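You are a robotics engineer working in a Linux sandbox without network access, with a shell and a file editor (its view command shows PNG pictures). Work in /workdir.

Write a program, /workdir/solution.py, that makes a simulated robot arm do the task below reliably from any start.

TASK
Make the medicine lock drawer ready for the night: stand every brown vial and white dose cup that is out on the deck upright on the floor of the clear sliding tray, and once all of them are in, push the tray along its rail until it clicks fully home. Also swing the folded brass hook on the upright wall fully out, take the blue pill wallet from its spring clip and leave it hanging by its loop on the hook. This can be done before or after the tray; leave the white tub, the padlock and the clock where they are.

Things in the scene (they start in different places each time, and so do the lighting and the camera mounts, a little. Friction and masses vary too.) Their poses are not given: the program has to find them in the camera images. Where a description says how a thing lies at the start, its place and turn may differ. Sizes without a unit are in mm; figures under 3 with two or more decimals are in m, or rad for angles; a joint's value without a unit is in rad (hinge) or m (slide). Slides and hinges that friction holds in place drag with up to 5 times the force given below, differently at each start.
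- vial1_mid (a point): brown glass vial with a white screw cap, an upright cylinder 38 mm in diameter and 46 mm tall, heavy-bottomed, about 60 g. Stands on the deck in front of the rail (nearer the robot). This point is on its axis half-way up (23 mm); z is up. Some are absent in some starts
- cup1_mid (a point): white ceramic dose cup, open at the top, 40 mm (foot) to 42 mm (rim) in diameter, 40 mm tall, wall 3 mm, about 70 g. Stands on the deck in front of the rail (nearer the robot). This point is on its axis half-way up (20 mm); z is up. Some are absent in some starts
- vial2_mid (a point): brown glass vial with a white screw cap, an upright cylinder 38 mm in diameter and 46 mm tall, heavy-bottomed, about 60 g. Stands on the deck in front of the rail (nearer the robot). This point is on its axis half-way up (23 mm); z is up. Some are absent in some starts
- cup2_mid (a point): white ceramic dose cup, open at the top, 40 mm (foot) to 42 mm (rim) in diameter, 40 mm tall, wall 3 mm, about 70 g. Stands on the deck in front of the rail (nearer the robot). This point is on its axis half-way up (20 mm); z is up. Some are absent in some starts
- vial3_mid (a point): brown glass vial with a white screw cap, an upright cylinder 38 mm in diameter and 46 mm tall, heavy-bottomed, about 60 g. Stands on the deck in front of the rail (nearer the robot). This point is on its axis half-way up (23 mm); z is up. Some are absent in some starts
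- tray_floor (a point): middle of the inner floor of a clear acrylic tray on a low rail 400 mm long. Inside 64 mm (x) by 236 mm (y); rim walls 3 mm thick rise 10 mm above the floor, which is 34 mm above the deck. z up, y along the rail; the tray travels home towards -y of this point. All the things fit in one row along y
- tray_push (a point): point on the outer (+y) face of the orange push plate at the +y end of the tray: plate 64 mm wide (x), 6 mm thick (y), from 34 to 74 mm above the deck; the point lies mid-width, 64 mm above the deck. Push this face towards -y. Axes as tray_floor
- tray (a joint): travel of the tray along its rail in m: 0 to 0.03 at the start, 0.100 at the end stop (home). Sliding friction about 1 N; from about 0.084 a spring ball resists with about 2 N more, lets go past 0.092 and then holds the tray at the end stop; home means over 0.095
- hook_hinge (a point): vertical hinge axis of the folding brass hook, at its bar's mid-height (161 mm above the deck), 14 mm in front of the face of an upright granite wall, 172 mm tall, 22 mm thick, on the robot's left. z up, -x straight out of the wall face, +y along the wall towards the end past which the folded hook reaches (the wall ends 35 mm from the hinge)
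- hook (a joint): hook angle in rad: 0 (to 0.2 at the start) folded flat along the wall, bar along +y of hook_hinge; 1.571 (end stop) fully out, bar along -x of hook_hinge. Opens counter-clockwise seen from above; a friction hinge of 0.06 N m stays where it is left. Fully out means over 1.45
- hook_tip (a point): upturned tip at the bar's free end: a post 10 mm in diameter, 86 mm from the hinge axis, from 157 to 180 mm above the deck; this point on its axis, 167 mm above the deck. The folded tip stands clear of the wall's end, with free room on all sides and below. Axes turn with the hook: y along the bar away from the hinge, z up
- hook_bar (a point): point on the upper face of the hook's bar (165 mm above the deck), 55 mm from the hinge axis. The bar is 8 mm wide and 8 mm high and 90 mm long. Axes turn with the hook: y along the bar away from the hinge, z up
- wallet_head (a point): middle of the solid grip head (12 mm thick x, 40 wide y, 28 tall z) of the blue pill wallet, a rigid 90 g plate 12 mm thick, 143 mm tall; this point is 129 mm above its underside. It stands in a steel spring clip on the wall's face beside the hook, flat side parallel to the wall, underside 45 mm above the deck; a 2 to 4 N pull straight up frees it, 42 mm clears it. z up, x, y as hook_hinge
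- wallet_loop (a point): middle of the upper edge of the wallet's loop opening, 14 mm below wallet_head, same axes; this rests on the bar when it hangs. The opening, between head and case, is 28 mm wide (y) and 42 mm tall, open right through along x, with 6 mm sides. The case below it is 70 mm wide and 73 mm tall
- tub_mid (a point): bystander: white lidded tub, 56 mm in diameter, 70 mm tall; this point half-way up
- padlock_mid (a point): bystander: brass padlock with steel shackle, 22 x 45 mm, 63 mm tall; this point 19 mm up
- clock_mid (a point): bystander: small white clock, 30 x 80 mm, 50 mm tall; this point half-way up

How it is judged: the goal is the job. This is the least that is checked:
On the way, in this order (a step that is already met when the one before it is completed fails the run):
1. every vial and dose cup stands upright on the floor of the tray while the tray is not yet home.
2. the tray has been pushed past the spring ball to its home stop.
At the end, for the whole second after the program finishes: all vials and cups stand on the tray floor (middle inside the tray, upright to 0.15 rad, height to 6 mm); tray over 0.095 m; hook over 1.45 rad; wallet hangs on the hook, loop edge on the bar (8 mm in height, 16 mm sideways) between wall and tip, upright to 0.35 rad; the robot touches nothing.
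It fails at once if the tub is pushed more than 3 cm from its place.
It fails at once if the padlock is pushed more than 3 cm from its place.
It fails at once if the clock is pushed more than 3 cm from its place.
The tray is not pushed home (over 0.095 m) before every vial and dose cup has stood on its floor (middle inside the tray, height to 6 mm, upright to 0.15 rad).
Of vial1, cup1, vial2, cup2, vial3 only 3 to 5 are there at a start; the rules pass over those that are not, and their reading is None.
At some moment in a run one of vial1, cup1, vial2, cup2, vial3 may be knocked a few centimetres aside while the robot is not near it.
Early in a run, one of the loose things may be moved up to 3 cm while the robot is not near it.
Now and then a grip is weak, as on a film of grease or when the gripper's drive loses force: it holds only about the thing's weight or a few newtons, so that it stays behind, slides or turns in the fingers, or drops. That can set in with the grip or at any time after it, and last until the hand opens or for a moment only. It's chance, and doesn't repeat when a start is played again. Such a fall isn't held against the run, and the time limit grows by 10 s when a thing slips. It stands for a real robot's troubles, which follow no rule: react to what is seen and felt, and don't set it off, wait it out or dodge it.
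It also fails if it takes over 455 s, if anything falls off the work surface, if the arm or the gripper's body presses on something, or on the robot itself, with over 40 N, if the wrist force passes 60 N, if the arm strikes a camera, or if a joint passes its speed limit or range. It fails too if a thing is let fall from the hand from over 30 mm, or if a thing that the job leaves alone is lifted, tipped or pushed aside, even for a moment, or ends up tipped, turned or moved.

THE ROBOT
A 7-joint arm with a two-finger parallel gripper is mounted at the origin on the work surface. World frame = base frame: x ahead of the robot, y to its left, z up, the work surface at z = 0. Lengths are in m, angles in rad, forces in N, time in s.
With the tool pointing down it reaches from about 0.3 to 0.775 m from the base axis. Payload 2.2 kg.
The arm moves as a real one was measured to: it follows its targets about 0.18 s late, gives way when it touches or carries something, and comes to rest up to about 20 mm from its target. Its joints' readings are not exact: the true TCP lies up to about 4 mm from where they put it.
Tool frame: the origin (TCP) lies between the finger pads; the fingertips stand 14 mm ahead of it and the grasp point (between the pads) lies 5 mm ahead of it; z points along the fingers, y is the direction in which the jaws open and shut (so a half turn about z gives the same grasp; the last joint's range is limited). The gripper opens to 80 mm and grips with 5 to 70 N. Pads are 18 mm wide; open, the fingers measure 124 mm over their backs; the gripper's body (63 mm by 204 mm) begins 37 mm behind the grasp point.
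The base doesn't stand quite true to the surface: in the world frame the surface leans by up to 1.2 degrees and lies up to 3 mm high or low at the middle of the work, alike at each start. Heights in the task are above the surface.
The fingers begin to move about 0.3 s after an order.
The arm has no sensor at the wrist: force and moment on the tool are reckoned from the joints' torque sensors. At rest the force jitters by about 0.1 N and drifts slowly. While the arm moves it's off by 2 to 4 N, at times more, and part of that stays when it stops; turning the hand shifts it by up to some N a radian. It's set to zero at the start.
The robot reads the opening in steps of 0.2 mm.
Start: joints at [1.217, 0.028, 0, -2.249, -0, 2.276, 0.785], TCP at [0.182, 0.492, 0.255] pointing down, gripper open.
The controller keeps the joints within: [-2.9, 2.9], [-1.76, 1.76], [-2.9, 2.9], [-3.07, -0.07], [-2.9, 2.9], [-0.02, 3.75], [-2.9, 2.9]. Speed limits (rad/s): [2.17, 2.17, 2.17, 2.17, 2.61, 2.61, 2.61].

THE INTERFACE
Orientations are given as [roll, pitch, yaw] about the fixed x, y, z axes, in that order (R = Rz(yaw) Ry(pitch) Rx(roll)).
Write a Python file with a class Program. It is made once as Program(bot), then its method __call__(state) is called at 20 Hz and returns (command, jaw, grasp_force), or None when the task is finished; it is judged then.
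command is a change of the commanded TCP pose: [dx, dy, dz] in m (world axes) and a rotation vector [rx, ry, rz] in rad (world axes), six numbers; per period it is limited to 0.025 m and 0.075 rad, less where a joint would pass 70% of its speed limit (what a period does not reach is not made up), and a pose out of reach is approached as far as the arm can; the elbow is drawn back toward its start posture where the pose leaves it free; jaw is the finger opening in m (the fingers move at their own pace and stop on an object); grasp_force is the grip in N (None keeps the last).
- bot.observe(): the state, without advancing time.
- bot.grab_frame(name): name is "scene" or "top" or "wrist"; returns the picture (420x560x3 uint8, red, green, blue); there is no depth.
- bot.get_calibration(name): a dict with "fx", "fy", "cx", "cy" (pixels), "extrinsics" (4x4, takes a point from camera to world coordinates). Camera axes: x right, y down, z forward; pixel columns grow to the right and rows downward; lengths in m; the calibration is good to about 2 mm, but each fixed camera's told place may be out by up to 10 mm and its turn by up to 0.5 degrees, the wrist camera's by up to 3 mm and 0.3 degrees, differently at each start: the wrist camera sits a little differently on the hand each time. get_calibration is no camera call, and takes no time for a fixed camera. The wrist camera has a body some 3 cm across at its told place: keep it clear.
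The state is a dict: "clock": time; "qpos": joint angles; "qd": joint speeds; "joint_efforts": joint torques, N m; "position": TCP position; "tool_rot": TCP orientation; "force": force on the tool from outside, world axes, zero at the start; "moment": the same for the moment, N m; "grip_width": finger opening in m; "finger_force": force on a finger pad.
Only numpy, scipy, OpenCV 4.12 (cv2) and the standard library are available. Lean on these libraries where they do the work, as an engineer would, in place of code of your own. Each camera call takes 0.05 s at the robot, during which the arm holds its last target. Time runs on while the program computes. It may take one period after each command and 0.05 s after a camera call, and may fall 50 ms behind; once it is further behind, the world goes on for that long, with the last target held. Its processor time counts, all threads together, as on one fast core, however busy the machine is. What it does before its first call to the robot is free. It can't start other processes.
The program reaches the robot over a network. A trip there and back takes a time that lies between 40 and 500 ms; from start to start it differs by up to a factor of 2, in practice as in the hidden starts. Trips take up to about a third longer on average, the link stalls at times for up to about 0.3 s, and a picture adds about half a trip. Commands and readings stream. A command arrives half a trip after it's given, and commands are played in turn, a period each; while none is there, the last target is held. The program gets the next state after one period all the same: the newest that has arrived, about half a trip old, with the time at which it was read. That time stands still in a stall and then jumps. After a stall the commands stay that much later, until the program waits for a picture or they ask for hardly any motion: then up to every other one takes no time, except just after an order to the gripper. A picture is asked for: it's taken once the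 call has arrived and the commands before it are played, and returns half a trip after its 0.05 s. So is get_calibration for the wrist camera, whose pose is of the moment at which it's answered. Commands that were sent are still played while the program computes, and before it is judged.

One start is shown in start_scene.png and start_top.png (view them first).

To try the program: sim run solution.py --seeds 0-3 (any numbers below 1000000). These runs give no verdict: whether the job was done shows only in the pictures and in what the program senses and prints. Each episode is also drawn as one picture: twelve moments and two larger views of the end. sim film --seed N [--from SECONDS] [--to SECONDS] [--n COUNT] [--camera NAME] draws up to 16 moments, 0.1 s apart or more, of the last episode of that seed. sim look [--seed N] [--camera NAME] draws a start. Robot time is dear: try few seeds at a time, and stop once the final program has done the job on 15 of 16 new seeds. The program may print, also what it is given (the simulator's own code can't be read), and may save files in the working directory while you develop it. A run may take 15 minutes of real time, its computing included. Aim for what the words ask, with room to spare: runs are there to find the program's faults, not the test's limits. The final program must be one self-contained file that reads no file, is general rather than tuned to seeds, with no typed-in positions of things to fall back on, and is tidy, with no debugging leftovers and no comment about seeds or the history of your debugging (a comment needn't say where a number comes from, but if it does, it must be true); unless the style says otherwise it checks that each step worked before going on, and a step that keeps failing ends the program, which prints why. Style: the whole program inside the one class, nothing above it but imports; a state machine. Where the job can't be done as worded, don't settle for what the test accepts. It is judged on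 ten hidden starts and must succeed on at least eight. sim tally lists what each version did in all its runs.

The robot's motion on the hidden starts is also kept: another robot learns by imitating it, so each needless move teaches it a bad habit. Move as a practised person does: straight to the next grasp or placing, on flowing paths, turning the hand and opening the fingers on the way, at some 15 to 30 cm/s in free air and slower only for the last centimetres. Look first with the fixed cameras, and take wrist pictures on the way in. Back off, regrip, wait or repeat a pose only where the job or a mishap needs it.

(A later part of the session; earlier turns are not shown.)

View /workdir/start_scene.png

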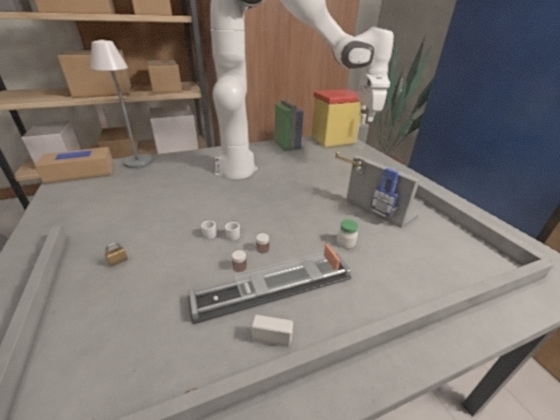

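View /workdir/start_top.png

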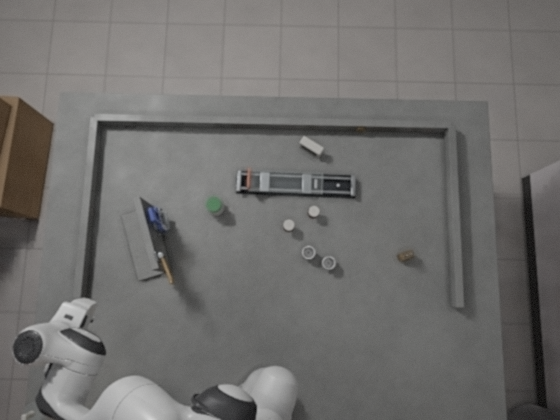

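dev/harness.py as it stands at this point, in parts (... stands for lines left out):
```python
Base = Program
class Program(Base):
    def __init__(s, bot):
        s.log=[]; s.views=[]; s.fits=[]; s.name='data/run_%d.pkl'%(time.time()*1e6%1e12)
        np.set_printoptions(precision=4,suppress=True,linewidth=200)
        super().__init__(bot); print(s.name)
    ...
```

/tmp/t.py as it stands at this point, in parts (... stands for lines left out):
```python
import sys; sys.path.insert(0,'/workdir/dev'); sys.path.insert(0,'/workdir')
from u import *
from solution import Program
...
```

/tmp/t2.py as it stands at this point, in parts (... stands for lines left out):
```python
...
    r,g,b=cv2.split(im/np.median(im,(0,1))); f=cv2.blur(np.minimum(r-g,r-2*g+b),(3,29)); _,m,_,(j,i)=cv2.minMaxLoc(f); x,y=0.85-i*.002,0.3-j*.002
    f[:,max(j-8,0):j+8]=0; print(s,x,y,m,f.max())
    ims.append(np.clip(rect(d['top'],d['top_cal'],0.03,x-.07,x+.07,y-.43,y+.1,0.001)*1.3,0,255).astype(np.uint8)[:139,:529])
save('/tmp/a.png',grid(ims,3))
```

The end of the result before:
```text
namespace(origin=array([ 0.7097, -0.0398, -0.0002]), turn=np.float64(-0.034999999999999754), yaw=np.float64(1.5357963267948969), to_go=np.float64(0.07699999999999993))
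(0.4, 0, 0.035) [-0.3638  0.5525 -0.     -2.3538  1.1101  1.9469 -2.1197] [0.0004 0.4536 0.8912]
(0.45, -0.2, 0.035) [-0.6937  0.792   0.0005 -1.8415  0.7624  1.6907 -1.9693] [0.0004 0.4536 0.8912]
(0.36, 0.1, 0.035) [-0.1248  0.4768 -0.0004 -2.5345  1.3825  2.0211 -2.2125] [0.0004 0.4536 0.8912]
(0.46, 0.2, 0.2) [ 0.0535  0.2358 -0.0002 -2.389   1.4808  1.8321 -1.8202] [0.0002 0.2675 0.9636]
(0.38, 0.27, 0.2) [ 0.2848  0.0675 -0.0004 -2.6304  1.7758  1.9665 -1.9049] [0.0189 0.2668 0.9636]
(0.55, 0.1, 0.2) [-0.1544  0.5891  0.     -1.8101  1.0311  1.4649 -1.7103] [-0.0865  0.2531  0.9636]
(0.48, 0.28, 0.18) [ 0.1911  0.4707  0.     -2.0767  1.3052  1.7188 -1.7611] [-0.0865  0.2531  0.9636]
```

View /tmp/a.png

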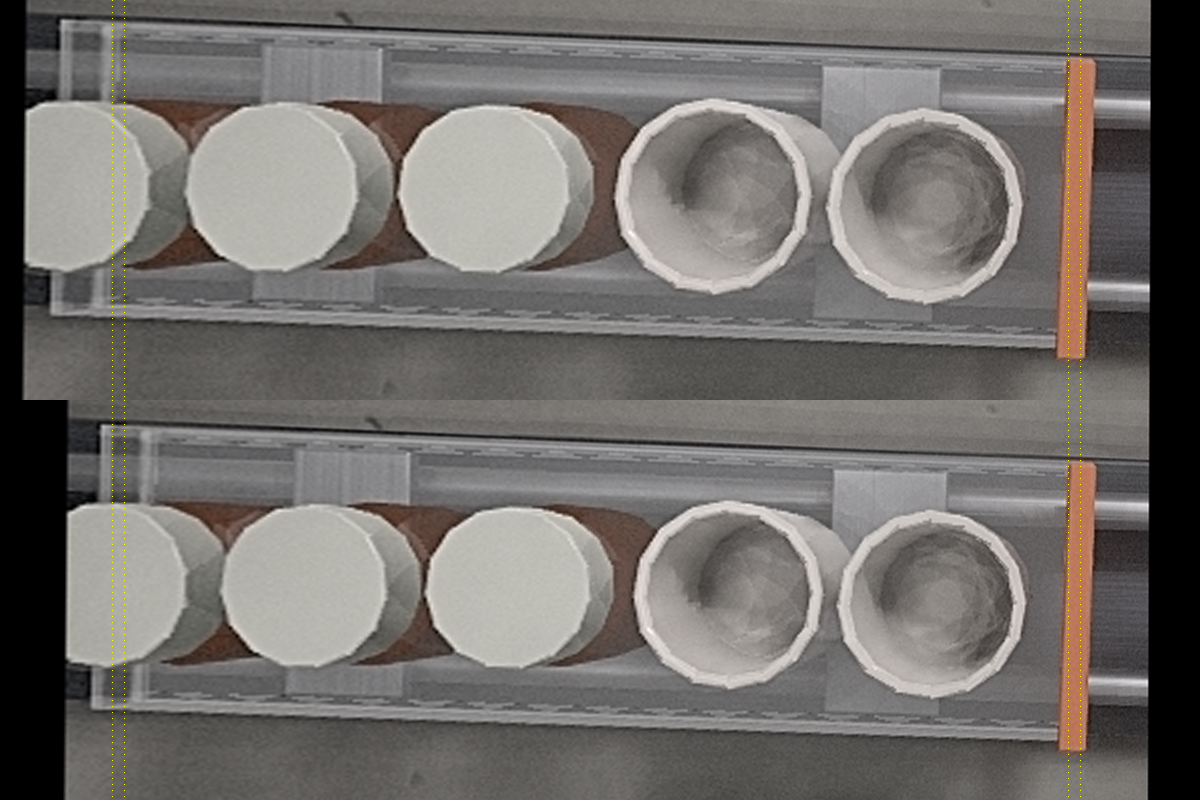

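```bash
cd /workdir; cp solution.py dev/v1.py; python3 - <<'E'
s=open('dev/v1.py').read()
head='''import itertools
from types import SimpleNamespace

import cv2
import numpy as np
from scipy import ndimage
from scipy.optimize import least_squares
from scipy.spatial.transform import Rotation


class Program:
    """Loads the vials and cups, pushes the tray home, opens the hook, hangs the wallet.

    A state machine. Each state is a generator method that yields once per control
    period and returns the name of the next state, or None to end the program.
    The top camera gives the layout; a wrist picture on the way in refines each target.

    The tray's frame lies on the deck under the push plate, with home towards -y.
    The wall's frame lies on the deck under the hinge, with -x out of the wall's face.
    """

    DT = 0.05
    FAST, SLOW, GENTLE = 0.30, 0.16, 0.045  # top speeds: in free air, near things, touching down
    TURN_RATE = 1.1
    RAMP = 0.6  # seconds to reach the top speed
    MAX_TRIES = 4
    UP = np.array([0.0, 0.0, 1.0])

    # The arm: link parameters (a, d, alpha), stiffness, and the torques lost to friction and sag.
    LINKS = ((0, 0.333, 0), (0, 0, -np.pi / 2), (0, 0.316, np.pi / 2), (0.0825, 0, np.pi / 2),
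             (-0.0825, 0.384, -np.pi / 2), (0, 0, np.pi / 2), (0.088, 0, np.pi / 2))
    TOOL_LENGTH = 0.2056
    START_JOINTS = np.array([1.217, 0.028, 0.0, -2.249, 0.0, 2.276, 0.785])
    JOINT_SPEEDS = np.array([2.17, 2.17, 2.17, 2.17, 2.61, 2.61, 2.61])
    JOINT_STIFFNESS = np.diag([40.0, 30, 50, 25, 35, 25, 10])
    TOOL_STIFFNESS = np.diag([400.0, 400, 400, 15, 15, 15])
    FRICTION = np.array([0.28, 0.80, 0.28, 0.95, 0.40, 0.55, 0.45])
    SAG = np.array([0.0, -1.9, 0.0, 1.33, 0.0, 0.08, 0.0])

    # The hand.
    OPEN = 0.062
    GRIP_FORCE = 30.0
    PADS_IN_CAMERA = np.array([0.0143, 0.0380, 0.1185])  # midway between the open pads

    # The things. `skirt` is the height of the cap, `grip` that of the TCP above the foot.
    KINDS = {"vial": SimpleNamespace(radius=0.019, height=0.046, top_radius=0.0173, skirt=0.011, grip=0.037),
             "cup": SimpleNamespace(radius=0.021, height=0.040, top_radius=0.0207, skirt=0.0, grip=0.033)}
    HOVER = 0.135  # TCP above an item's foot for the picture before a pick
    CARRY = 0.094  # a carried item's foot above the deck
    TRAY_FLOOR, TRAY_LENGTH = 0.034, 0.236
    PLATE_TO_FLOOR = 0.006  # from the plate's middle to the start of the tray's floor
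    BALL_AT_HOME = 0.211  # from the plate to the spring ball when the tray is home
    BAR_TOP, TIP_RADIUS = 0.165, 0.086
    CLIP_FROM_HINGE = np.array([-0.0085, -0.124, 0.174])  # the wallet's head in its clip
    HEAD_TO_LOOP = 0.014
    LOOP_LIFT = 0.026  # the loop's edge above the bar while it passes the tip

    def __init__(self, bot):
        cv2.setNumThreads(1)
        self.bot = bot
        self.now = None
        self.tries = {}

        self.joints = self.START_JOINTS.copy()
        self.goal, self.goal_rot, _ = self.kinematics(self.joints)
        self.sent, self.sent_rot = self.goal, self.goal_rot
        self.legs = []
        self.drag = np.zeros(7)  # how far each joint's friction is taken up, -1 to 1
        self.sag = self.SAG.copy()
        self.jaw = 0.08
        self.held = None

        self.lens = self.mount = None
        self.items, self.loaded, self.bystanders = [], [], []
        self.item = self.lying = self.tray = self.wall = self.wallet = None
        self.hook_angle = 0.0

        self.state = self.steps = None
        self.enter("survey")

    def __call__(self, state):
        self.now = state
        if self.held:
            self.watch_grip()
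        while self.state:
            try:
                next(self.steps)
                return self.servo(), self.jaw, self.GRIP_FORCE
            except StopIteration as end:
                self.enter(end.value)
        return None

    def enter(self, name):
        self.state = name
        self.steps = getattr(self, name)() if name else None

    def retry(self, problem, state):
        """The state that mends a problem, or None once it has come up too often."""
        key = problem, len(self.items)
        self.tries[key] = self.tries.get(key, 0) + 1
        if self.tries[key] > self.MAX_TRIES:
            return self.give_up(problem)
        print(f"Trying again: {problem}")
        return state

    @staticmethod
    def give_up(problem):
        print(f"Giving up: {problem}")

    def watch_grip(self):
        """Breaks off the present state if the held thing is gone, or loose before it is lifted."""
        held = self.held
        tcp, _ = self.pose()
        gone = self.now["grip_width"] < held.width - 0.008
        loose = self.now["finger_force"] < 0.5 * self.GRIP_FORCE
        unlifted = np.linalg.norm(self.reference()[0] - held.taken_at) < 0.022
        if not (gone or loose and unlifted):
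            return
        self.goal, self.goal_rot = self.reference()
        self.legs, self.held, self.jaw = [], None, self.OPEN
        if not gone:
            self.enter(self.retry(f"the grip on the {held.name} is weak", held.grasp_state))
        elif np.linalg.norm((tcp - held.taken_at)[:2]) < 0.012 and tcp[2] < held.taken_at[2] + 0.055:
            self.enter(self.retry(f"the {held.name} stayed behind", held.approach_state))
        else:
            if held.name == "item":
                self.item.foot = np.r_[tcp[:2], self.tray.origin[2]]
            self.enter(self.retry(f"the {held.name} fell", f"search_{held.name}"))

    # --------------------------------------------------------- states: the tray

    def survey(self):
        """Finds everything in the top picture and calibrates the wrist camera."""
        view = self.fixed_view("top")
        self.tray, self.wall = self.find_tray(view), self.find_wall(view)
        if self.tray and self.wall:
            self.bystanders = self.find_bystanders(view)
            self.items = self.find_items(view)
        if not self.items:
            yield
            return self.retry("the tray, the wall or the items are not in the top picture", "survey")
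        self.calibrate_wrist()
        return self.next_job()

    def approach_item(self):
        """Goes above the item and measures it with the wrist camera."""
        item = self.item
        self.jaw = self.OPEN
        yield from self.rise(item.foot[2] + self.HOVER)
        yield from self.travel(item.foot + self.HOVER * self.UP, self.down(self.grasp_yaw(item)[0]))
        view = yield from self.look()
        pending = [other for other in self.items if abs(other.foot[2] - item.foot[2]) < 0.02]
        tops = self.find_tops(view, item.foot, 0.13, 0.13)
        seen = self.match(pending + self.loaded * self.in_tray(item.foot), tops, 0.12)
        if item not in seen:
            return self.retry("the item is not where it was", "search_item")
        return "grasp_item"

    def grasp_item(self):
        """Comes down round the item and grips it above its middle."""
        item = self.item
        kind = self.KINDS[item.kind]
        yaw, room = self.grasp_yaw(item)
        if room < -0.004:
            return self.give_up("there is no room for the hand round the item")
        if not (yield from self.grasp(item.foot + kind.grip * self.UP, self.down(yaw), 2 * kind.radius)):
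            return self.retry("the fingers missed the item", "approach_item")
        self.hold("item", item.foot, 0.65, "grasp_item", "approach_item")
        return "carry_item"

    def carry_item(self):
        """Carries the item over its place and measures the plate or its neighbour from there."""
        rot = self.down(self.tray.turn + np.pi / 2)
        _, entry = self.next_place()
        over = entry + (self.CARRY - self.TRAY_FLOOR) * self.UP - rot.apply(self.held.point)
        yield from self.rise(over[2])
        yield from self.go(over, rot)
        view = yield from self.look()
        if not self.loaded:
            if not self.measure_plate(view):
                return self.retry("the plate is not in the wrist picture", "carry_item")
        elif self.loaded[-1] not in self.update_row(view) or self.spare_room() < 0:
            return self.retry("the row has been disturbed", "return_item")
        return "place_item"

    def place_item(self):
        """Lowers the item clear of its neighbour, closes the gap on the way, and lets go."""
        rot = self.down(self.tray.turn + np.pi / 2)
        place, entry = self.next_place()
        in_hand = rot.apply(self.held.point)
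        yield from self.descend(entry - in_hand + 0.011 * self.UP, rot, lead=0.35)
        yield from self.go(place - in_hand - 0.003 * self.UP, speed=self.GENTLE)
        yield from self.arrive()
        tcp, rot = self.pose()
        foot = tcp + rot.apply(self.held.point)
        if foot[2] > place[2] + 0.025:
            return self.retry("the item met something above the tray's floor", "return_item")
        yield from self.release()
        self.item.foot = np.r_[foot[:2], place[2]]
        self.items.remove(self.item)
        self.loaded.append(self.item)
        return self.next_job()

    def check_row(self):
        """On the way to the plate, checks that every item stands in the tray."""
        length = -self.local(self.tray, self.loaded[-1].foot)[1]
        over = self.world(self.tray, [0, -0.085, max(0.05 + 0.9 * length, 0.15)])
        yield from self.rise(over[2])
        yield from self.go(over, self.down(self.tray.turn + np.pi / 2))
        seen = self.update_row((yield from self.look()))
        for item in self.loaded:
            if item not in seen:
                self.item = item
                return self.retry("an item does not stand where it was put", "search_item")
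        return "push_tray"

    def push_tray(self):
        """Pushes the plate with the shut fingers until the end stop is felt."""
        self.jaw = 0.0
        touch, height = 0.012, 0.068  # the TCP's y and z when the fingers touch the plate
        back = self.turned([0, 1, 0], self.tray.turn)
        start = self.world(self.tray, [0, touch + 0.016, height])
        things = self.obstacles()
        yaw = max((self.tray.turn + np.pi / 2, self.tray.turn - np.pi / 2),
                  key=lambda yaw: min(self.clearance(start, yaw, things, fingers=False), 0.010))
        yield from self.go(np.r_[start[:2], self.goal[2] - 0.025], self.down(yaw), lead=0.4)
        yield from self.go(start, lead=0.15)
        target = self.world(self.tray, [0, touch - self.tray.to_go - 0.021, height])
        for _ in range(self.MAX_TRIES):
            yield from self.go(target, speed=self.SLOW)
            yield from self.arrive()
            tcp, _ = self.pose()
            pushed = touch - self.local(self.tray, tcp)[1]
            if self.push_force(-back) > 9.0 and pushed > self.tray.to_go - 0.008:
                self.tray.origin = self.tray.origin - pushed * back
                for item in self.loaded:
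                    item.foot = item.foot - pushed * back
                yield from self.go(tcp + 0.012 * back, speed=self.SLOW, lead=0.25)
                return "approach_hook"
            target = target - 0.007 * back
        return self.give_up("the tray does not go home")

    # ------------------------------------------------ states: mishaps with items

    def return_item(self):
        """Puts the held item back where it stood, so that the row can be looked at."""
        spot = self.held.taken_at
        yield from self.rise(self.item.foot[2] + self.HOVER)
        yield from self.go(np.r_[spot[:2], self.goal[2]], self.held.taken_rot, lead=0.2)
        yield from self.set_down(spot)
        self.item = self.loaded[-1] if self.loaded else self.item
        return "search_item"

    def search_item(self):
        """Looks from high up for an item that has moved or fallen."""
        item = self.item
        self.jaw = self.OPEN
        for height in (0.28, 0.40):
            over = np.r_[item.foot[:2] + [0, 0.02], height]
            over[:2] *= np.clip(np.hypot(*over[:2]), 0.36, 0.66) / np.hypot(*over[:2])
            yield from self.rise(height)
            yield from self.go(over, self.down(np.pi / 2))
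            view = yield from self.look()
            deck = np.r_[item.foot[:2], self.tray.origin[2]]
            tops = self.find_tops(view, self.world(self.tray, [0, -0.12, self.TRAY_FLOOR]), 0.06, 0.15)
            tops = [top for top in tops if self.in_tray(top.foot)]
            tops += self.find_tops(view, deck, 0.6 * height, 0.6 * height)
            seen = self.match(self.items + self.loaded, tops, 0.3)
            self.lying = None if item in seen else self.find_lying(view, item, 0.6 * height)
            if self.lying:
                return "approach_lying"
            if item in seen:
                self.sort_row()
                return self.next_job()
        return self.give_up("an item is nowhere to be seen")

    def approach_lying(self):
        """Goes above an item that lies on its side, the camera over its top end."""
        self.jaw = self.OPEN
        over = self.lying.middle + self.HOVER * self.UP
        yield from self.rise(over[2])
        yield from self.travel(over, self.down(self.reachable(self.lying.yaw, over)))
        self.item.foot = self.lying.middle - 0.02 * self.UP
        found = self.find_lying((yield from self.look()), self.item, 0.06)
        if not found:
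            return self.retry("the lying item is not where it was", "search_item")
        if self.item.kind == "cup" and np.cos(found.yaw - self.lying.yaw) < 0:
            found.yaw += np.pi
        self.lying = found
        return "grasp_lying"

    def grasp_lying(self):
        """Grips the lying item across its middle."""
        tcp = self.lying.middle + 0.008 * self.UP
        yaw = self.reachable(self.lying.yaw, tcp)
        if self.clearance(tcp, yaw, self.obstacles(self.item), fingers=False) < -0.004:
            return self.give_up("there is no room for the hand round the lying item")
        if not (yield from self.grasp(tcp, self.down(yaw), 2 * self.KINDS[self.item.kind].radius)):
            return self.retry("the fingers missed the lying item", "search_item")
        self.hold("item", self.lying.middle, 0.65, "grasp_lying", "approach_lying")
        return "stand_item"

    def stand_item(self):
        """Tilts the hand until the item is nearly upright, and sets it down on a free spot."""
        item, kind = self.item, self.KINDS[self.item.kind]
        yield from self.go(np.r_[self.goal[:2], 0.15], lead=0.0 if item.kind == "cup" else 0.2)
        if item.kind == "cup" and not self.sees_cup_mouth((yield from self.look())):
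            yield from self.set_down(self.held.taken_at)
            self.lying.yaw += np.pi
            return self.retry("the cup is held the wrong way round", "approach_lying")
        tilt = 1.15
        rot = self.down(np.pi / 2) * Rotation.from_euler("y", tilt)
        spot = self.free_spot()
        middle = spot + (kind.height / 2 * np.sin(tilt) + kind.radius * np.cos(tilt)) * self.UP
        tcp = middle - rot.apply(self.held.point)
        yield from self.go(np.r_[tcp[:2], 0.15], self.down(np.pi / 2), lead=0.3)
        yield from self.go(self.goal, rot, lead=0.3)
        yield from self.set_down(tcp - 0.003 * self.UP)
        yield from self.go(self.goal + rot.apply([0, 0, -0.05]) + 0.02 * self.UP, speed=self.SLOW, lead=0.3)
        yield from self.go(self.goal + 0.10 * self.UP, lead=0.3)
        item.foot = spot
        self.sort_row()
        return "approach_item"

    # --------------------------------------------- states: the hook and the wallet

    def approach_hook(self):
        """Goes above the wall and measures the hook and the wallet."""
        self.wall.origin[2] = self.tray.origin[2]
        over = self.world(self.wall, [-0.03, -0.04, 0.31])
        yield from self.rise(over[2])
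        yield from self.go(over, self.down(self.wall.turn))
        if not self.measure_wall((yield from self.look())):
            return self.retry("the hook or the wallet is not in the wrist picture", "approach_hook")
        return "swing_hook"

    def swing_hook(self):
        """Sweeps the bar round to its stop with a corner of the shut fingers."""
        self.jaw = 0.0
        corner = np.array([0.009, 0.016, 0.0])  # from that corner to the TCP
        angles = np.linspace(self.hook_angle - 0.28, np.pi / 2 + 0.16, 30)
        radii = np.interp(angles, [0, np.pi / 2], [0.052, 0.072])
        arc = np.c_[-radii * np.sin(angles), radii * np.cos(angles.clip(0)), np.full(30, 0.166)]
        arc = self.world(self.wall, arc + corner)
        yield from self.go(np.r_[arc[0, :2], max(self.goal[2] - 0.04, 0.23)], self.down(self.wall.turn), lead=0.4)
        yield from self.go(arc[0], lead=0.1)
        yield from self.go(arc[-1], speed=self.SLOW, via=arc[:-1])
        yield from self.wait(0.2)
        yield from self.go(self.world(self.wall, [-0.06, 0.030, 0.18]), lead=0.25)
        self.hook_angle = np.pi / 2
        return "approach_wallet"

    def approach_wallet(self):
        """On the way to the wallet, checks the hook and measures both again."""
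        over = self.world(self.wall, [-0.04, -0.075, 0.275])
        yield from self.rise(over[2])
        self.jaw = self.OPEN
        yield from self.go(over, self.down(self.wall.turn))
        if not self.measure_wall((yield from self.look())):
            return self.retry("the wallet is not in its clip", "search_wallet")
        if self.hook_angle < 1.50:
            return self.retry("the hook is not fully out", "swing_hook")
        return "grasp_wallet"

    def grasp_wallet(self):
        """Grips the head across its width, which centres the loop, and pulls it out of the clip."""
        if not (yield from self.grasp(self.wallet + 0.004 * self.UP, self.down(self.wall.turn), 0.040)):
            return self.retry("the fingers missed the wallet", "approach_wallet")
        self.hold("wallet", self.wallet, 0.9, "grasp_wallet", "approach_wallet")
        yield from self.go(self.goal + 0.066 * self.UP, speed=self.SLOW, lead=0.2)
        out = self.local(self.wall, self.goal)
        yield from self.go(self.world(self.wall, [-0.122, *out[1:]]), lead=0.4)
        return "line_up_wallet"

    def line_up_wallet(self):
        """Brings the loop in front of the tip and sees how the wallet sits in the fingers."""
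        rot = self.down(self.wall.turn)
        yield from self.go(self.loop_to_tcp(0.122, self.LOOP_LIFT, rot), rot)
        if not self.measure_held_wallet((yield from self.look())):
            return self.retry("the tip or the held wallet is not in the wrist picture", "line_up_wallet")
        return "hang_wallet"

    def hang_wallet(self):
        """Passes the loop over the tip, lowers it onto the bar and lets go."""
        rot = self.down(self.wall.turn)
        front = self.loop_to_tcp(0.122, self.LOOP_LIFT, rot)
        yield from self.go(front, rot, speed=self.SLOW, lead=0.25)
        if not (yield from self.thread(0.050, rot)):
            yield from self.go(front, speed=self.SLOW)
            return self.retry("the loop caught on the hook", "line_up_wallet")
        return "check_wallet"

    def check_wallet(self):
        """Lifts the hand clear and checks that the wallet hangs on the opened hook."""
        self.jaw = self.OPEN
        over = self.world(self.wall, [-0.05, 0, 0.265])
        yield from self.rise(over[2])
        yield from self.go(over, self.down(self.wall.turn))
        if not self.sees_wallet_hanging((yield from self.look())):
            return self.retry("the wallet does not hang on the hook", "search_wallet")
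        if self.hook_angle < 1.48:
            return self.retry("the hook has been pushed back", "swing_hook")
        print("Done: the tray is loaded and home, and the wallet hangs on the hook")
        return None

    def search_wallet(self):
        yield from self.rise(0.34)
        yield from self.go(self.world(self.wall, [-0.10, -0.04, 0.34]), self.down(self.wall.turn))
        view = yield from self.look()
        return self.give_up("the wallet is lost")

    # ----------------------------------------------------------------- planning

    @staticmethod
    def turned(points, angle):
        """Points turned about z."""
        c, s = np.cos(angle), np.sin(angle)
        return np.einsum("ij,...j->...i", [[c, -s, 0], [s, c, 0], [0, 0, 1]], points)

    def world(self, frame, points):
        return frame.origin + self.turned(points, frame.turn)

    def local(self, frame, points):
        return self.turned(points - frame.origin, -frame.turn)

    @staticmethod
    def down(yaw):
        """The hand pointing down, with the camera's side towards `yaw`."""
        return Rotation.from_euler("xyz", [np.pi, 0, yaw])

    def reachable(self, yaw, tcp):
        """The nearest yaw that the last joint can reach at a place."""
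        middle = np.pi / 4 + np.arctan2(tcp[1], tcp[0])
        return middle + np.clip((yaw - middle + np.pi) % (2 * np.pi) - np.pi, -2.75, 2.75)

    def next_job(self):
        """Chooses the next item: those to be moved up in the tray, then the free ones nearest the rail."""
        if not self.items:
            return "check_row"

        def order(item):
            x, y, _ = self.local(self.tray, item.foot)
            return (0, -y) if self.in_tray(item.foot) else (1 + (self.grasp_yaw(item)[1] < 0.008), abs(x))

        self.item = min(self.items, key=order)
        return "approach_item"

    def in_tray(self, foot):
        x, y, z = self.local(self.tray, foot)
        return bool(abs(x) < 0.022 and -self.TRAY_LENGTH < y < 0 and abs(z - self.TRAY_FLOOR) < 0.014)

    def row_end(self):
        """The y in the tray's frame at which the free floor begins."""
        return min((self.local(self.tray, item.foot)[1] - self.KINDS[item.kind].radius for item in self.loaded),
                   default=-self.PLATE_TO_FLOOR)

    def spare_room(self):
        """The floor left over if the items still to come were put in with the least gaps."""
        free = self.row_end() + self.PLATE_TO_FLOOR + self.TRAY_LENGTH
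        return free - sum(2 * self.KINDS[item.kind].radius + 0.003 for item in self.items)

    def sort_row(self):
        """Counts as loaded the items in the tray that leave room for the rest."""
        everything = sorted(self.items + self.loaded, key=lambda item: -self.local(self.tray, item.foot)[1])
        self.loaded = [item for item in everything if self.in_tray(item.foot)]
        self.items = [item for item in everything if item not in self.loaded]
        while self.items and self.loaded and self.spare_room() < 0.004:
            self.items.append(self.loaded.pop())

    def next_place(self):
        """Where the held item's foot goes in the row, and where it enters the tray."""
        spare = self.spare_room()
        gap = np.clip(0.003 + (spare - 0.006) / (len(self.items) + 2), 0.001, 0.012)
        entry = np.clip(spare, gap, max(gap, 0.010))
        middle = self.row_end() - self.KINDS[self.item.kind].radius
        return self.world(self.tray, [[0, middle - gap, self.TRAY_FLOOR], [0, middle - entry, self.TRAY_FLOOR]])

    def loop_to_tcp(self, radius, lift, rot):
        """The TCP that holds the loop's edge `lift` above the bar, `radius` from the hinge."""
        bar = self.turned([0, radius, self.BAR_TOP + lift], self.hook_angle)
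        return self.world(self.wall, bar) - rot.apply(self.held.point + self.HEAD_TO_LOOP * self.held.downwards)

    def obstacles(self, skip=None):
        """Everything around as upright cylinders, in rows of x, y, radius, top."""
        rows = list(self.bystanders)
        for item in self.items + self.loaded:
            if item is not skip:
                kind = self.KINDS[item.kind]
                rows.append([*item.foot[:2], kind.radius, item.foot[2] + kind.height])
        rail = [(self.tray, 0, y, 0.040, 0.044) for y in np.arange(-0.34, 0.02, 0.02)]
        plate = [(self.tray, x, 0, 0.008, 0.074) for x in (-0.026, 0, 0.026)]
        wall = [(self.wall, 0.01, y, 0.032, 0.19) for y in np.arange(-0.18, 0.09, 0.02)]
        for frame, x, y, radius, top in rail + plate + wall:
            rows.append([*self.world(frame, [x, y, 0])[:2], radius, frame.origin[2] + top])
        return np.array(rows)

    def clearance(self, tcp, yaw, things, fingers=True):
        """The least gap between the things and the hand, which points down."""
        # Body, camera and fingers in the tool frame: middle x, y, half size x, y, underside above the TCP.
        parts = [(0, 0, 0.032, 0.102, 0.032), (0.084, -0.015, 0.022, 0.030, 0.055)]
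        if fingers:
            parts.append((0, 0, 0.011, self.OPEN / 2 + 0.020, -0.014))
        x = (things[:, :2] - tcp[:2]) @ [np.cos(yaw), np.sin(yaw)]
        y = (things[:, :2] - tcp[:2]) @ [np.sin(yaw), -np.cos(yaw)]
        gaps = []
        for mid_x, mid_y, half_x, half_y, bottom in parts:
            beside = np.hypot(np.maximum(abs(x - mid_x) - half_x, 0), np.maximum(abs(y - mid_y) - half_y, 0))
            gaps.append(np.maximum(beside - things[:, 2], tcp[2] + bottom - things[:, 3]).min())
        return min(gaps)

    def grasp_yaw(self, item):
        """The yaw nearest the tray's that leaves room round the hand, and that room."""
        tcp = item.foot + self.KINDS[item.kind].grip * self.UP
        things = self.obstacles(item)
        options = []
        for turn in np.radians(np.arange(-170, 100, 10)):
            yaw = self.reachable(self.tray.turn + np.pi / 2 + turn, tcp)
            room = self.clearance(tcp, yaw, things)
            options.append((min(room, 0.018) - 0.003 * abs(turn), yaw, room))
        return max(options)[1:]

    def free_spot(self):
        """A place on the deck with room for the hand to lean low over its -y side."""
        things = self.obstacles(self.item)
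        spots = self.grid([0.44, 0, self.tray.origin[2]], 0.10, 0.24, 0.02).reshape(-1, 3)
        room = np.min([np.linalg.norm(spots[:, None, :2] - [0, behind] - things[:, :2], axis=2) - things[:, 2]
                       for behind in (0.0, 0.08, 0.16)], axis=(0, 2))
        return spots[np.argmax(room.clip(max=0.125) - 0.02 * np.linalg.norm(spots - self.goal, axis=1))]

    # ------------------------------------------------------------------- motion

    def go(self, position, rot=None, speed=FAST, lead=0.0, via=None):
        """Starts a smooth leg and returns `lead` seconds before its end.

        Legs that overlap in time add up, which rounds the corners between them.
        """
        leg = self.add_leg(position, rot, speed, via)
        while leg.duration - leg.time > lead:
            yield

    def add_leg(self, position, rot=None, speed=FAST, via=None):
        rot = self.goal_rot if rot is None else rot
        path = np.vstack([self.goal if via is None else via, position]) - position
        length = np.linalg.norm(np.diff(path, axis=0), axis=1).sum()

        # The turn is split into a tilt and a spin, which goes the way that the last joint allows.
        yaws = [self.reachable(np.arctan2(*end.apply([0, 1, 0])[1::-1]) + np.pi / 2, place)
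                for end, place in ((self.goal_rot, self.goal), (rot, position))]
        spin = (yaws[0] - yaws[1]) * self.UP
        tilt = (Rotation.from_rotvec(-spin) * self.goal_rot * rot.inv()).as_rotvec()

        cruise = max(length / speed, np.linalg.norm(spin + tilt) / self.TURN_RATE)
        duration = max(cruise + min(cruise, self.RAMP), 2.3 * np.sqrt(length), 0.3)
        leg = SimpleNamespace(path=path, spin=spin, tilt=tilt, duration=duration, time=0.0)
        self.legs.append(leg)
        self.goal, self.goal_rot = np.array(position), rot
        return leg

    def rise(self, height):
        """Starts straight up; returns once the fingers are high enough to move sideways."""
        start = self.goal[2]
        if height > start + 0.002:
            self.add_leg(np.r_[self.goal[:2], height])
            while self.reference()[0][2] < start + min(0.042, 0.6 * (height - start)):
                yield

    def travel(self, position, rot):
        """Crosses at the present height and comes down as soon as the way is clear."""
        start = self.goal
        things, yaw = self.obstacles(self.item), rot.as_euler("xyz")[2]
        blocked = [share for share in np.linspace(0, 1, 21) if self.clearance(
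            np.r_[(start + share * (position - start))[:2], position[2]], yaw, things) < 0.025]
        if blocked and start[2] > position[2] + 0.01:
            leg = self.add_leg(np.r_[position[:2], start[2]], rot)
            while self.progress(leg) < blocked[-1] - 0.05:
                yield
            pace = (start[2] - position[2]) / max(leg.duration - leg.time - self.RAMP, 0.1)
            yield from self.go(position, speed=min(pace, self.FAST))
        else:
            yield from self.go(position, rot)

    def descend(self, position, rot, lead=0.0):
        """Lines up over a target while coming down on it."""
        yield from self.go(np.r_[position[:2], self.goal[2]], rot, lead=0.35)
        yield from self.go(position, speed=0.7 * self.FAST, lead=lead)

    def grasp(self, position, rot, width):
        """Comes down and shuts the fingers; opens them again unless they stop at `width`."""
        yield from self.descend(position, rot)
        for tick in range(60):
            self.jaw = 0.0 if self.jaw == 0 or self.now["grip_width"] > width + 0.006 else self.OPEN
            yield
            if self.jaw == 0 and (self.now["finger_force"] > 0.8 * self.GRIP_FORCE
                                  or self.now["grip_width"] < width - 0.006):
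                break
        if abs(self.now["grip_width"] - width) < 0.005 and self.now["position"][2] < position[2] + 0.008:
            self.rebase()
            return True
        yield from self.release()
        return False

    def hold(self, name, point, weight, grasp_state, approach_state):
        """Notes what the fingers hold, where its `point` is in the hand, and how to take it again."""
        tcp, rot = self.pose()
        self.held = SimpleNamespace(
            name=name, point=rot.inv().apply(point - tcp) * [1, 0, 1], downwards=self.UP, weight=weight,
            width=self.now["grip_width"], taken_at=tcp, taken_rot=rot,
            grasp_state=grasp_state, approach_state=approach_state)

    def set_down(self, tcp):
        yield from self.go(tcp + 0.012 * self.UP, speed=0.7 * self.FAST, lead=0.3)
        yield from self.go(tcp - 0.002 * self.UP, speed=self.GENTLE)
        yield from self.arrive()
        yield from self.release()

    def thread(self, radius, rot):
        """Moves the loop along the bar and down onto it; lets go if it has got there."""
        lifted = self.loop_to_tcp(radius, self.LOOP_LIFT, rot)
        seat = lifted - self.LOOP_LIFT * self.UP
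        yield from self.go(lifted, speed=self.SLOW, lead=0.25)
        yield from self.go(seat - 0.004 * self.UP, speed=self.SLOW / 2)
        yield from self.arrive()
        if np.linalg.norm(self.pose()[0] - seat) > 0.013:
            yield from self.go(lifted, speed=self.SLOW)
            return False
        yield from self.release()
        return True

    def release(self):
        """Opens the fingers; they have let go by the time the next move takes effect."""
        self.held, self.jaw = None, self.OPEN
        yield from self.wait(0.4)

    def wait(self, seconds):
        for _ in range(round(seconds / self.DT)):
            yield

    def arrive(self):
        """Waits until the readings show that the arm has finished its move."""
        still, clock = 0, self.now["clock"]
        for tick in range(50):
            yield
            if self.now["clock"] > clock:
                clock = self.now["clock"]
                speed = np.linalg.norm(self.kinematics(self.now["qpos"])[2][:3] @ self.now["qd"])
                still = still + 1 if speed < 0.012 else 0
                near = np.linalg.norm(self.now["position"] - self.goal) < 0.007
                if still >= 1 and near or still >= 2 and tick >= 12:
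                    return

    def look(self):
        """A wrist picture at the end of a move."""
        while self.legs:
            yield
        yield from self.wait(0.3)
        image = self.bot.grab_frame("wrist")
        self.now = self.bot.observe()
        self.rebase()
        tcp, rot = self.pose()
        return SimpleNamespace(image=image, lens=self.lens, rot=rot.as_matrix() @ self.mount[:3, :3],
                               eye=tcp + rot.apply(self.mount[:3, 3]))

    # -------------------------------------------------------------- arm control

    def pose(self):
        return np.array(self.now["position"]), Rotation.from_euler("xyz", self.now["tool_rot"])

    def progress(self, leg):
        """The share of a leg that is done: a smooth start, a steady speed, a smooth stop."""
        ramp = min(self.RAMP, leg.duration / 2)
        edge = max(min(leg.time, leg.duration - leg.time), 0.0)
        phase = min(edge / ramp, 1.0)
        share = (ramp * (phase ** 3 - phase ** 4 / 2) + max(edge - ramp, 0.0)) / (leg.duration - ramp)
        return share if leg.time < leg.duration / 2 else 1 - share

    def reference(self):
        """The pose that the hand should have now."""
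        position, rot = self.goal, self.goal_rot
        for leg in reversed(self.legs):
            share = self.progress(leg)
            knots = np.linspace(0, 1, len(leg.path))
            position = position + [np.interp(share, knots, axis) for axis in leg.path.T]
            rot = Rotation.from_rotvec((1 - share) * leg.spin) * Rotation.from_rotvec((1 - share) * leg.tilt) * rot
        return position, rot

'''
mid=s[s.index("    def kinematics("):]
mid=mid.replace('''        shift = position + lead[:3] - self.sent
        turn = (Rotation.from_rotvec(lead[3:]) * rot * self.sent_rot.inv()).as_rotvec()
        shift *= min(1.0, 0.022 / max(np.linalg.norm(shift), 1e-9))
        turn *= min(1.0, 0.07 / max(np.linalg.norm(turn), 1e-9))
        self.sent, self.sent_rot = self.sent + shift, Rotation.from_rotvec(turn) * self.sent_rot
        return np.r_[shift, turn]
''','''        turn = Rotation.from_rotvec(lead[3:]) * rot * self.sent_rot.inv()
        command = np.r_[position + lead[:3] - self.sent, turn.as_rotvec()]
        command /= max(1.0, np.linalg.norm(command[:3]) / 0.023, np.linalg.norm(command[3:]) / 0.07,
                       np.max(abs(inverse @ command) / self.JOINT_SPEEDS) / (0.6 * self.DT))
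        self.sent, self.sent_rot = self.sent + command[:3], Rotation.from_rotvec(command[3:]) * self.sent_rot
        return command
''')
mid=mid.replace("        self.pads = pads\n","").replace("        tray.yaw = tray.turn + np.pi / 2\n","").replace(", turn=turn, yaw=turn)",", turn=turn)").replace("HEAD_IN_WALL","CLIP_FROM_HINGE")
mid=mid.replace("self.THR","0.11").replace("    THR = 0.11\n","")
a=mid.index("        return [SimpleNamespace(id=n"); b=mid.index("    @staticmethod\n    def around")
mid=mid[:a]+'''        return [SimpleNamespace(kind="cup" if hollow[index] > -0.12 else "vial", foot=points[index] * [1, 1, 0], number=n)
                for n, index in enumerate(peaks)]

'''+mid[b:]
mid=mid.replace(", support=len(good), ie=inner_edge)",", support=len(good))")
mid=mid.replace('''        if name == "blue":''','''        if name == "brown":
            return np.minimum(red - green, 0.20 - 2 * abs(green - blue))
        if name == "blue":''')
a=mid.index("    @staticmethod\n    def match"); b=mid.index("    @staticmethod\n    def box")
mid=mid[:a]+'''    @staticmethod
    def match(items, tops, reach):
        """Gives each item the nearest top of its kind within reach; returns the items that got one."""
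        pairs = [(np.linalg.norm((item.foot - top.foot)[:2]), i, j)
                 for i, item in enumerate(items) for j, top in enumerate(tops)]
        matched = {}
        for distance, i, j in sorted(pairs):
            if distance < (reach if items[i].kind == tops[j].kind else 0.015):
                if i not in matched and j not in matched.values():
                    matched[i] = j
                    items[i].foot, items[i].kind = tops[j].foot, tops[j].kind
        return [items[i] for i in matched]

    def update_row(self, view):
        """Measures the loaded items; returns those that are seen standing in the tray."""
        tops = self.find_tops(view, self.world(self.tray, [0, -0.12, self.TRAY_FLOOR]), 0.06, 0.15)
        return self.match(self.loaded, [top for top in tops if self.in_tray(top.foot)], 0.03)

    def find_lying(self, view, item, reach):
        """An item on its side near its last place: its middle and the yaw of its top end, or None.

        From above, a vial's body is a brown square and a cup a bright one.
        """
        step = 0.002
        grey = self.brightness(view)
        level = 4 * self.colour(view, "brown") if item.kind == "vial" else grey.copy()
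        for other in self.items + self.loaded:
            if other is not item:
                outline = self.project(view, other.foot + self.post(0, 0, 0.021, (0, self.KINDS[other.kind].height)))
                cv2.fillConvexPoly(level, cv2.convexHull(np.rint(outline).astype(np.int32)), float(np.median(level)))
        square = self.grid([0, 0, 0], reach, reach, step)
        best, found = 0.10, None
        for floor, turn in itertools.product((0.0, self.TRAY_FLOOR), np.arange(0, np.pi / 2, np.pi / 24)):
            points = self.turned(square, turn) + [*item.foot[:2], self.tray.origin[2] + floor + 0.02]
            flat = self.sample(view, level, points)
            sides = []
            for axis, sign in itertools.product((0, 1), (-1, 1)):
                strip = cv2.blur(np.nan_to_num(flat, nan=np.median(level[::8, ::8])), (14, 3) if axis == 0 else (3, 14))
                sides.append(np.roll(strip, 7 * sign, axis) - np.roll(strip, 13 * sign, axis))
            x, y, _ = np.moveaxis(self.local(self.tray, points), -1, 0)
            on_rail = (abs(x) < 0.04) & (y > -0.36) & (y < 0.04)
            score = np.minimum(np.min(sides, axis=0) * 2, np.mean(sides, axis=0)) * (on_rail == (floor > 0))
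            if score.max() > best:
                best, found = score.max(), points[np.unravel_index(score.argmax(), score.shape)]
        if found is None:
            return None

        # The square's edges give its turn; the cap, or the shading round the side, gives the axis.
        patch = self.grid(found, 0.032, 0.032, 0.0008)
        slope = np.nan_to_num(np.gradient(cv2.GaussianBlur(self.sample(view, level, patch), (0, 0), 1.5)))
        slope = slope[0] + 1j * slope[1]
        turn = np.angle((slope ** 4 / (abs(slope) ** 2 + 1e-12)).sum()) / 4

        def likeness(yaw):
            if item.kind == "vial":
                cap = self.turned(self.grid([0.024, 0, 0], 0.004, 0.012, 0.001), yaw)
                return np.nan_to_num(self.sample(view, grey, found + cap)).mean()
            side = self.sample(view, grey, found + self.turned(self.grid([0, 0, 0], 0.010, 0.018, 0.001), yaw))
            return -np.nan_to_num(side.std(axis=0)).mean()

        yaw = max(turn + np.arange(4) * np.pi / 2, key=likeness)
        self.last_lying = best
        return SimpleNamespace(middle=found + self.turned([self.KINDS[item.kind].skirt / 2, 0, 0], yaw), yaw=yaw)

    def sees_cup_mouth(self, view):
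        """Whether the lying cup in the fingers has its open end towards the camera."""
        tcp, rot = self.pose()
        upright = (Rotation.from_euler("y", -np.pi / 2) * rot.inv()).as_matrix()
        eye = upright @ (view.eye - tcp - rot.apply(self.held.point)) + 0.02 * self.UP
        view = SimpleNamespace(image=view.image, lens=view.lens, rot=upright @ view.rot, eye=eye)
        return any(top.kind == "cup" for top in self.find_tops(view, np.zeros(3), 0.04, 0.04))

'''+mid[b:]
a=mid.index("    def measure_plate"); b=mid.index("    def fit_hook")
mid=mid[:a]+'''    def measure_plate(self, view):
        """Sets the tray's origin, and takes out the turn by which the hand's reading is off."""
        plate = [self.box((-0.032, 0.032), (-0.003, 0.003), (0.034, 0.074))]
        fit = self.fit_outline(view, "orange", lambda p: self.placed(plate, p),
                               [*self.tray.origin, self.tray.turn], [0.012, 0.012, 0.006, 0.04])
        if fit is None:
            return False
        tcp, _ = self.pose()
        twist = np.clip(self.tray.turn - fit[3], -0.05, 0.05)
        self.tray.origin = tcp + self.turned(fit[:3] - tcp, twist)
        self.mount[:3] = Rotation.from_euler("z", -twist).as_matrix() @ self.mount[:3]
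        return True

'''+mid[b:]
a=mid.index("    def measure_wall")
mid=mid[:a]+'''    def measure_wall(self, view):
        """The wall's frame and the hook's angle, from the hook and the wallet in its clip."""
        hook = self.fit_hook(view, [0.012, 0.012, 0.001, 0.2])
        if hook is None:
            return False
        self.wall.origin = hook[:3]
        self.hook_angle = hook[3] - self.wall.turn
        wallet = self.fit_wallet(view, self.world(self.wall, self.CLIP_FROM_HINGE), self.wall.turn,
                                 [0.008, 0.008, 0.003, 0.06, 0.003, 0.003])
        if wallet is None:
            return False
        self.wallet = wallet[:3]
        turn = np.arctan2(*(wallet[:2] - hook[:2])[::-1]) - np.arctan2(*self.CLIP_FROM_HINGE[1::-1])
        self.wall.turn = turn % (2 * np.pi)
        self.hook_angle = hook[3] - self.wall.turn
        return True

    def measure_held_wallet(self, view):
        """How the wallet sits in the fingers, and where the hook's tip is from here."""
        tcp, rot = self.pose()
        hook = self.fit_hook(view, [0.004, 0.004, 0.001, 0.02])
        wallet = self.fit_wallet(view, tcp + rot.apply(self.held.point), self.wall.turn,
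                                 [0.003, 0.003, 0.008, 0.03, 0.1, 0.05])
        if hook is None or wallet is None:
            return False
        self.wall.origin, self.hook_angle = hook[:3], hook[3] - self.wall.turn
        downwards = self.turned(Rotation.from_euler("yx", wallet[4:]).apply(-self.UP), wallet[3])
        self.held.point, self.held.downwards = rot.inv().apply([wallet[:3] - tcp, downwards])
        return True

    def sees_wallet_hanging(self, view):
        """Measures the hook's angle; tells whether the wallet hangs upright on its bar."""
        hook = self.fit_hook(view, [0.005, 0.005, 0.001, 0.1])
        if hook is None:
            return False
        self.hook_angle = hook[3] - self.wall.turn
        bar = SimpleNamespace(origin=hook[:3], turn=hook[3])
        height = self.BAR_TOP + self.HEAD_TO_LOOP
        wallet = self.fit_wallet(view, self.world(bar, [0, 0.05, height]), bar.turn - np.pi / 2,
                                 [0.012, 0.012, 0.006, 0.2, 0.1, 0.1])
        if wallet is None:
            return False
        x, y, z = self.local(bar, wallet[:3])
        return abs(x) < 0.014 and 0.012 < y < 0.08 and abs(z - height) < 0.008 and np.hypot(*wallet[4:]) < 0.3
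'''
open('solution.py','w').write(head+mid)
E
python3 - <<'E'
s=open('/workdir/dev/harness.py').read()
s=s.replace("s.name='data","s.now=None; s.name='data")
s=s.replace("    def push_force","""    def find_lying(s,*a):
        r=super().find_lying(*a); print('     lying',r,getattr(s,'last_lying',0)); return r
    def push_force""")
open('/workdir/dev/harness.py','w').write(s)
E
cat > /tmp/t.py <<'E'
import sys,time; sys.path.insert(0,'/workdir/dev'); sys.path.insert(0,'/workdir')
from u import *
from solution import Program
from types import SimpleNamespace as NS
ims=[]
for f,ks in (('d2',(3,6,9)),('d3',(3,5,8,10))):
    log,views,fits=pickle.load(open('/workdir/data/%s.pkl'%f,'rb'))
    for k in ks:
        P=Program(None); n,v,st,pk=views[k]; P.tray,P.wall,P.items,P.loaded,P.item,*_=pickle.loads(pk); P.loaded=[]; im=v.image.copy()
        foot=st['position']*[1,1,0]
        P.items=P.find_tops(v,foot,.17,.17)+P.find_tops(v,foot+[0,0,.034],.17,.17)
        for kind in('vial','cup'):
            t=time.process_time(); P.last_lying=0; r=P.find_lying(v,NS(kind=kind,foot=foot),.17); print(f,k,kind,r,P.last_lying,'%.2f'%(time.process_time()-t))
            if r:
                a,b=P.project(v,np.array([r.middle,r.middle+P.turned([.023,0,0],r.yaw)])).astype(int); cv2.arrowedLine(im,tuple(a),tuple(b),(0,255,0) if kind=='vial' else (255,0,0),2)
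        ims.append(im)
save('/tmp/a.png',grid(ims,4))
E
python3 /tmp/t.py
```

View /tmp/a.png

```text
d2 3 vial None 0 0.19
d2 3 cup namespace(middle=array([ 0.7949, -0.2239,  0.0196]), yaw=np.float64(5.078687566514832)) 0.41388988 0.18
d2 6 vial namespace(middle=array([ 0.6704, -0.1742,  0.0529]), yaw=np.float64(-0.4338006377220154)) 0.34021777 0.20
d2 6 cup namespace(middle=array([ 0.7886, -0.2073,  0.0189]), yaw=np.float64(0.45932871103286743)) 0.40169215 0.19
d2 9 vial namespace(middle=array([ 0.6692, -0.1731,  0.0531]), yaw=np.float64(-0.43299099802970886)) 0.3391551 0.20
d2 9 cup namespace(middle=array([ 0.785 , -0.2037,  0.0191]), yaw=np.float64(0.46000877022743225)) 0.39959848 0.16
d3 3 vial namespace(middle=array([0.5459, 0.112 , 0.02  ]), yaw=np.float64(2.233723954358373)) 0.4076916 0.21
d3 3 cup namespace(middle=array([0.6571, 0.1059, 0.054 ]), yaw=np.float64(3.092871120321103)) 0.3639164 0.18
d3 5 vial namespace(middle=array([ 0.5967, -0.0505,  0.02  ]), yaw=np.float64(2.9721624871068677)) 0.37047553 0.18
d3 5 cup namespace(middle=array([ 0.7822, -0.0799,  0.02  ]), yaw=np.float64(-0.14826703071594238)) 0.53955984 0.18
d3 8 vial namespace(middle=array([0.5467, 0.1125, 0.0211]), yaw=np.float64(2.2342885891583304)) 0.40224302 0.18
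d3 8 cup namespace(middle=array([0.6565, 0.1147, 0.0551]), yaw=np.float64(3.1020735075050077)) 0.41336882 0.20
d3 10 vial None 0 0.19
d3 10 cup None 0 0.14
```

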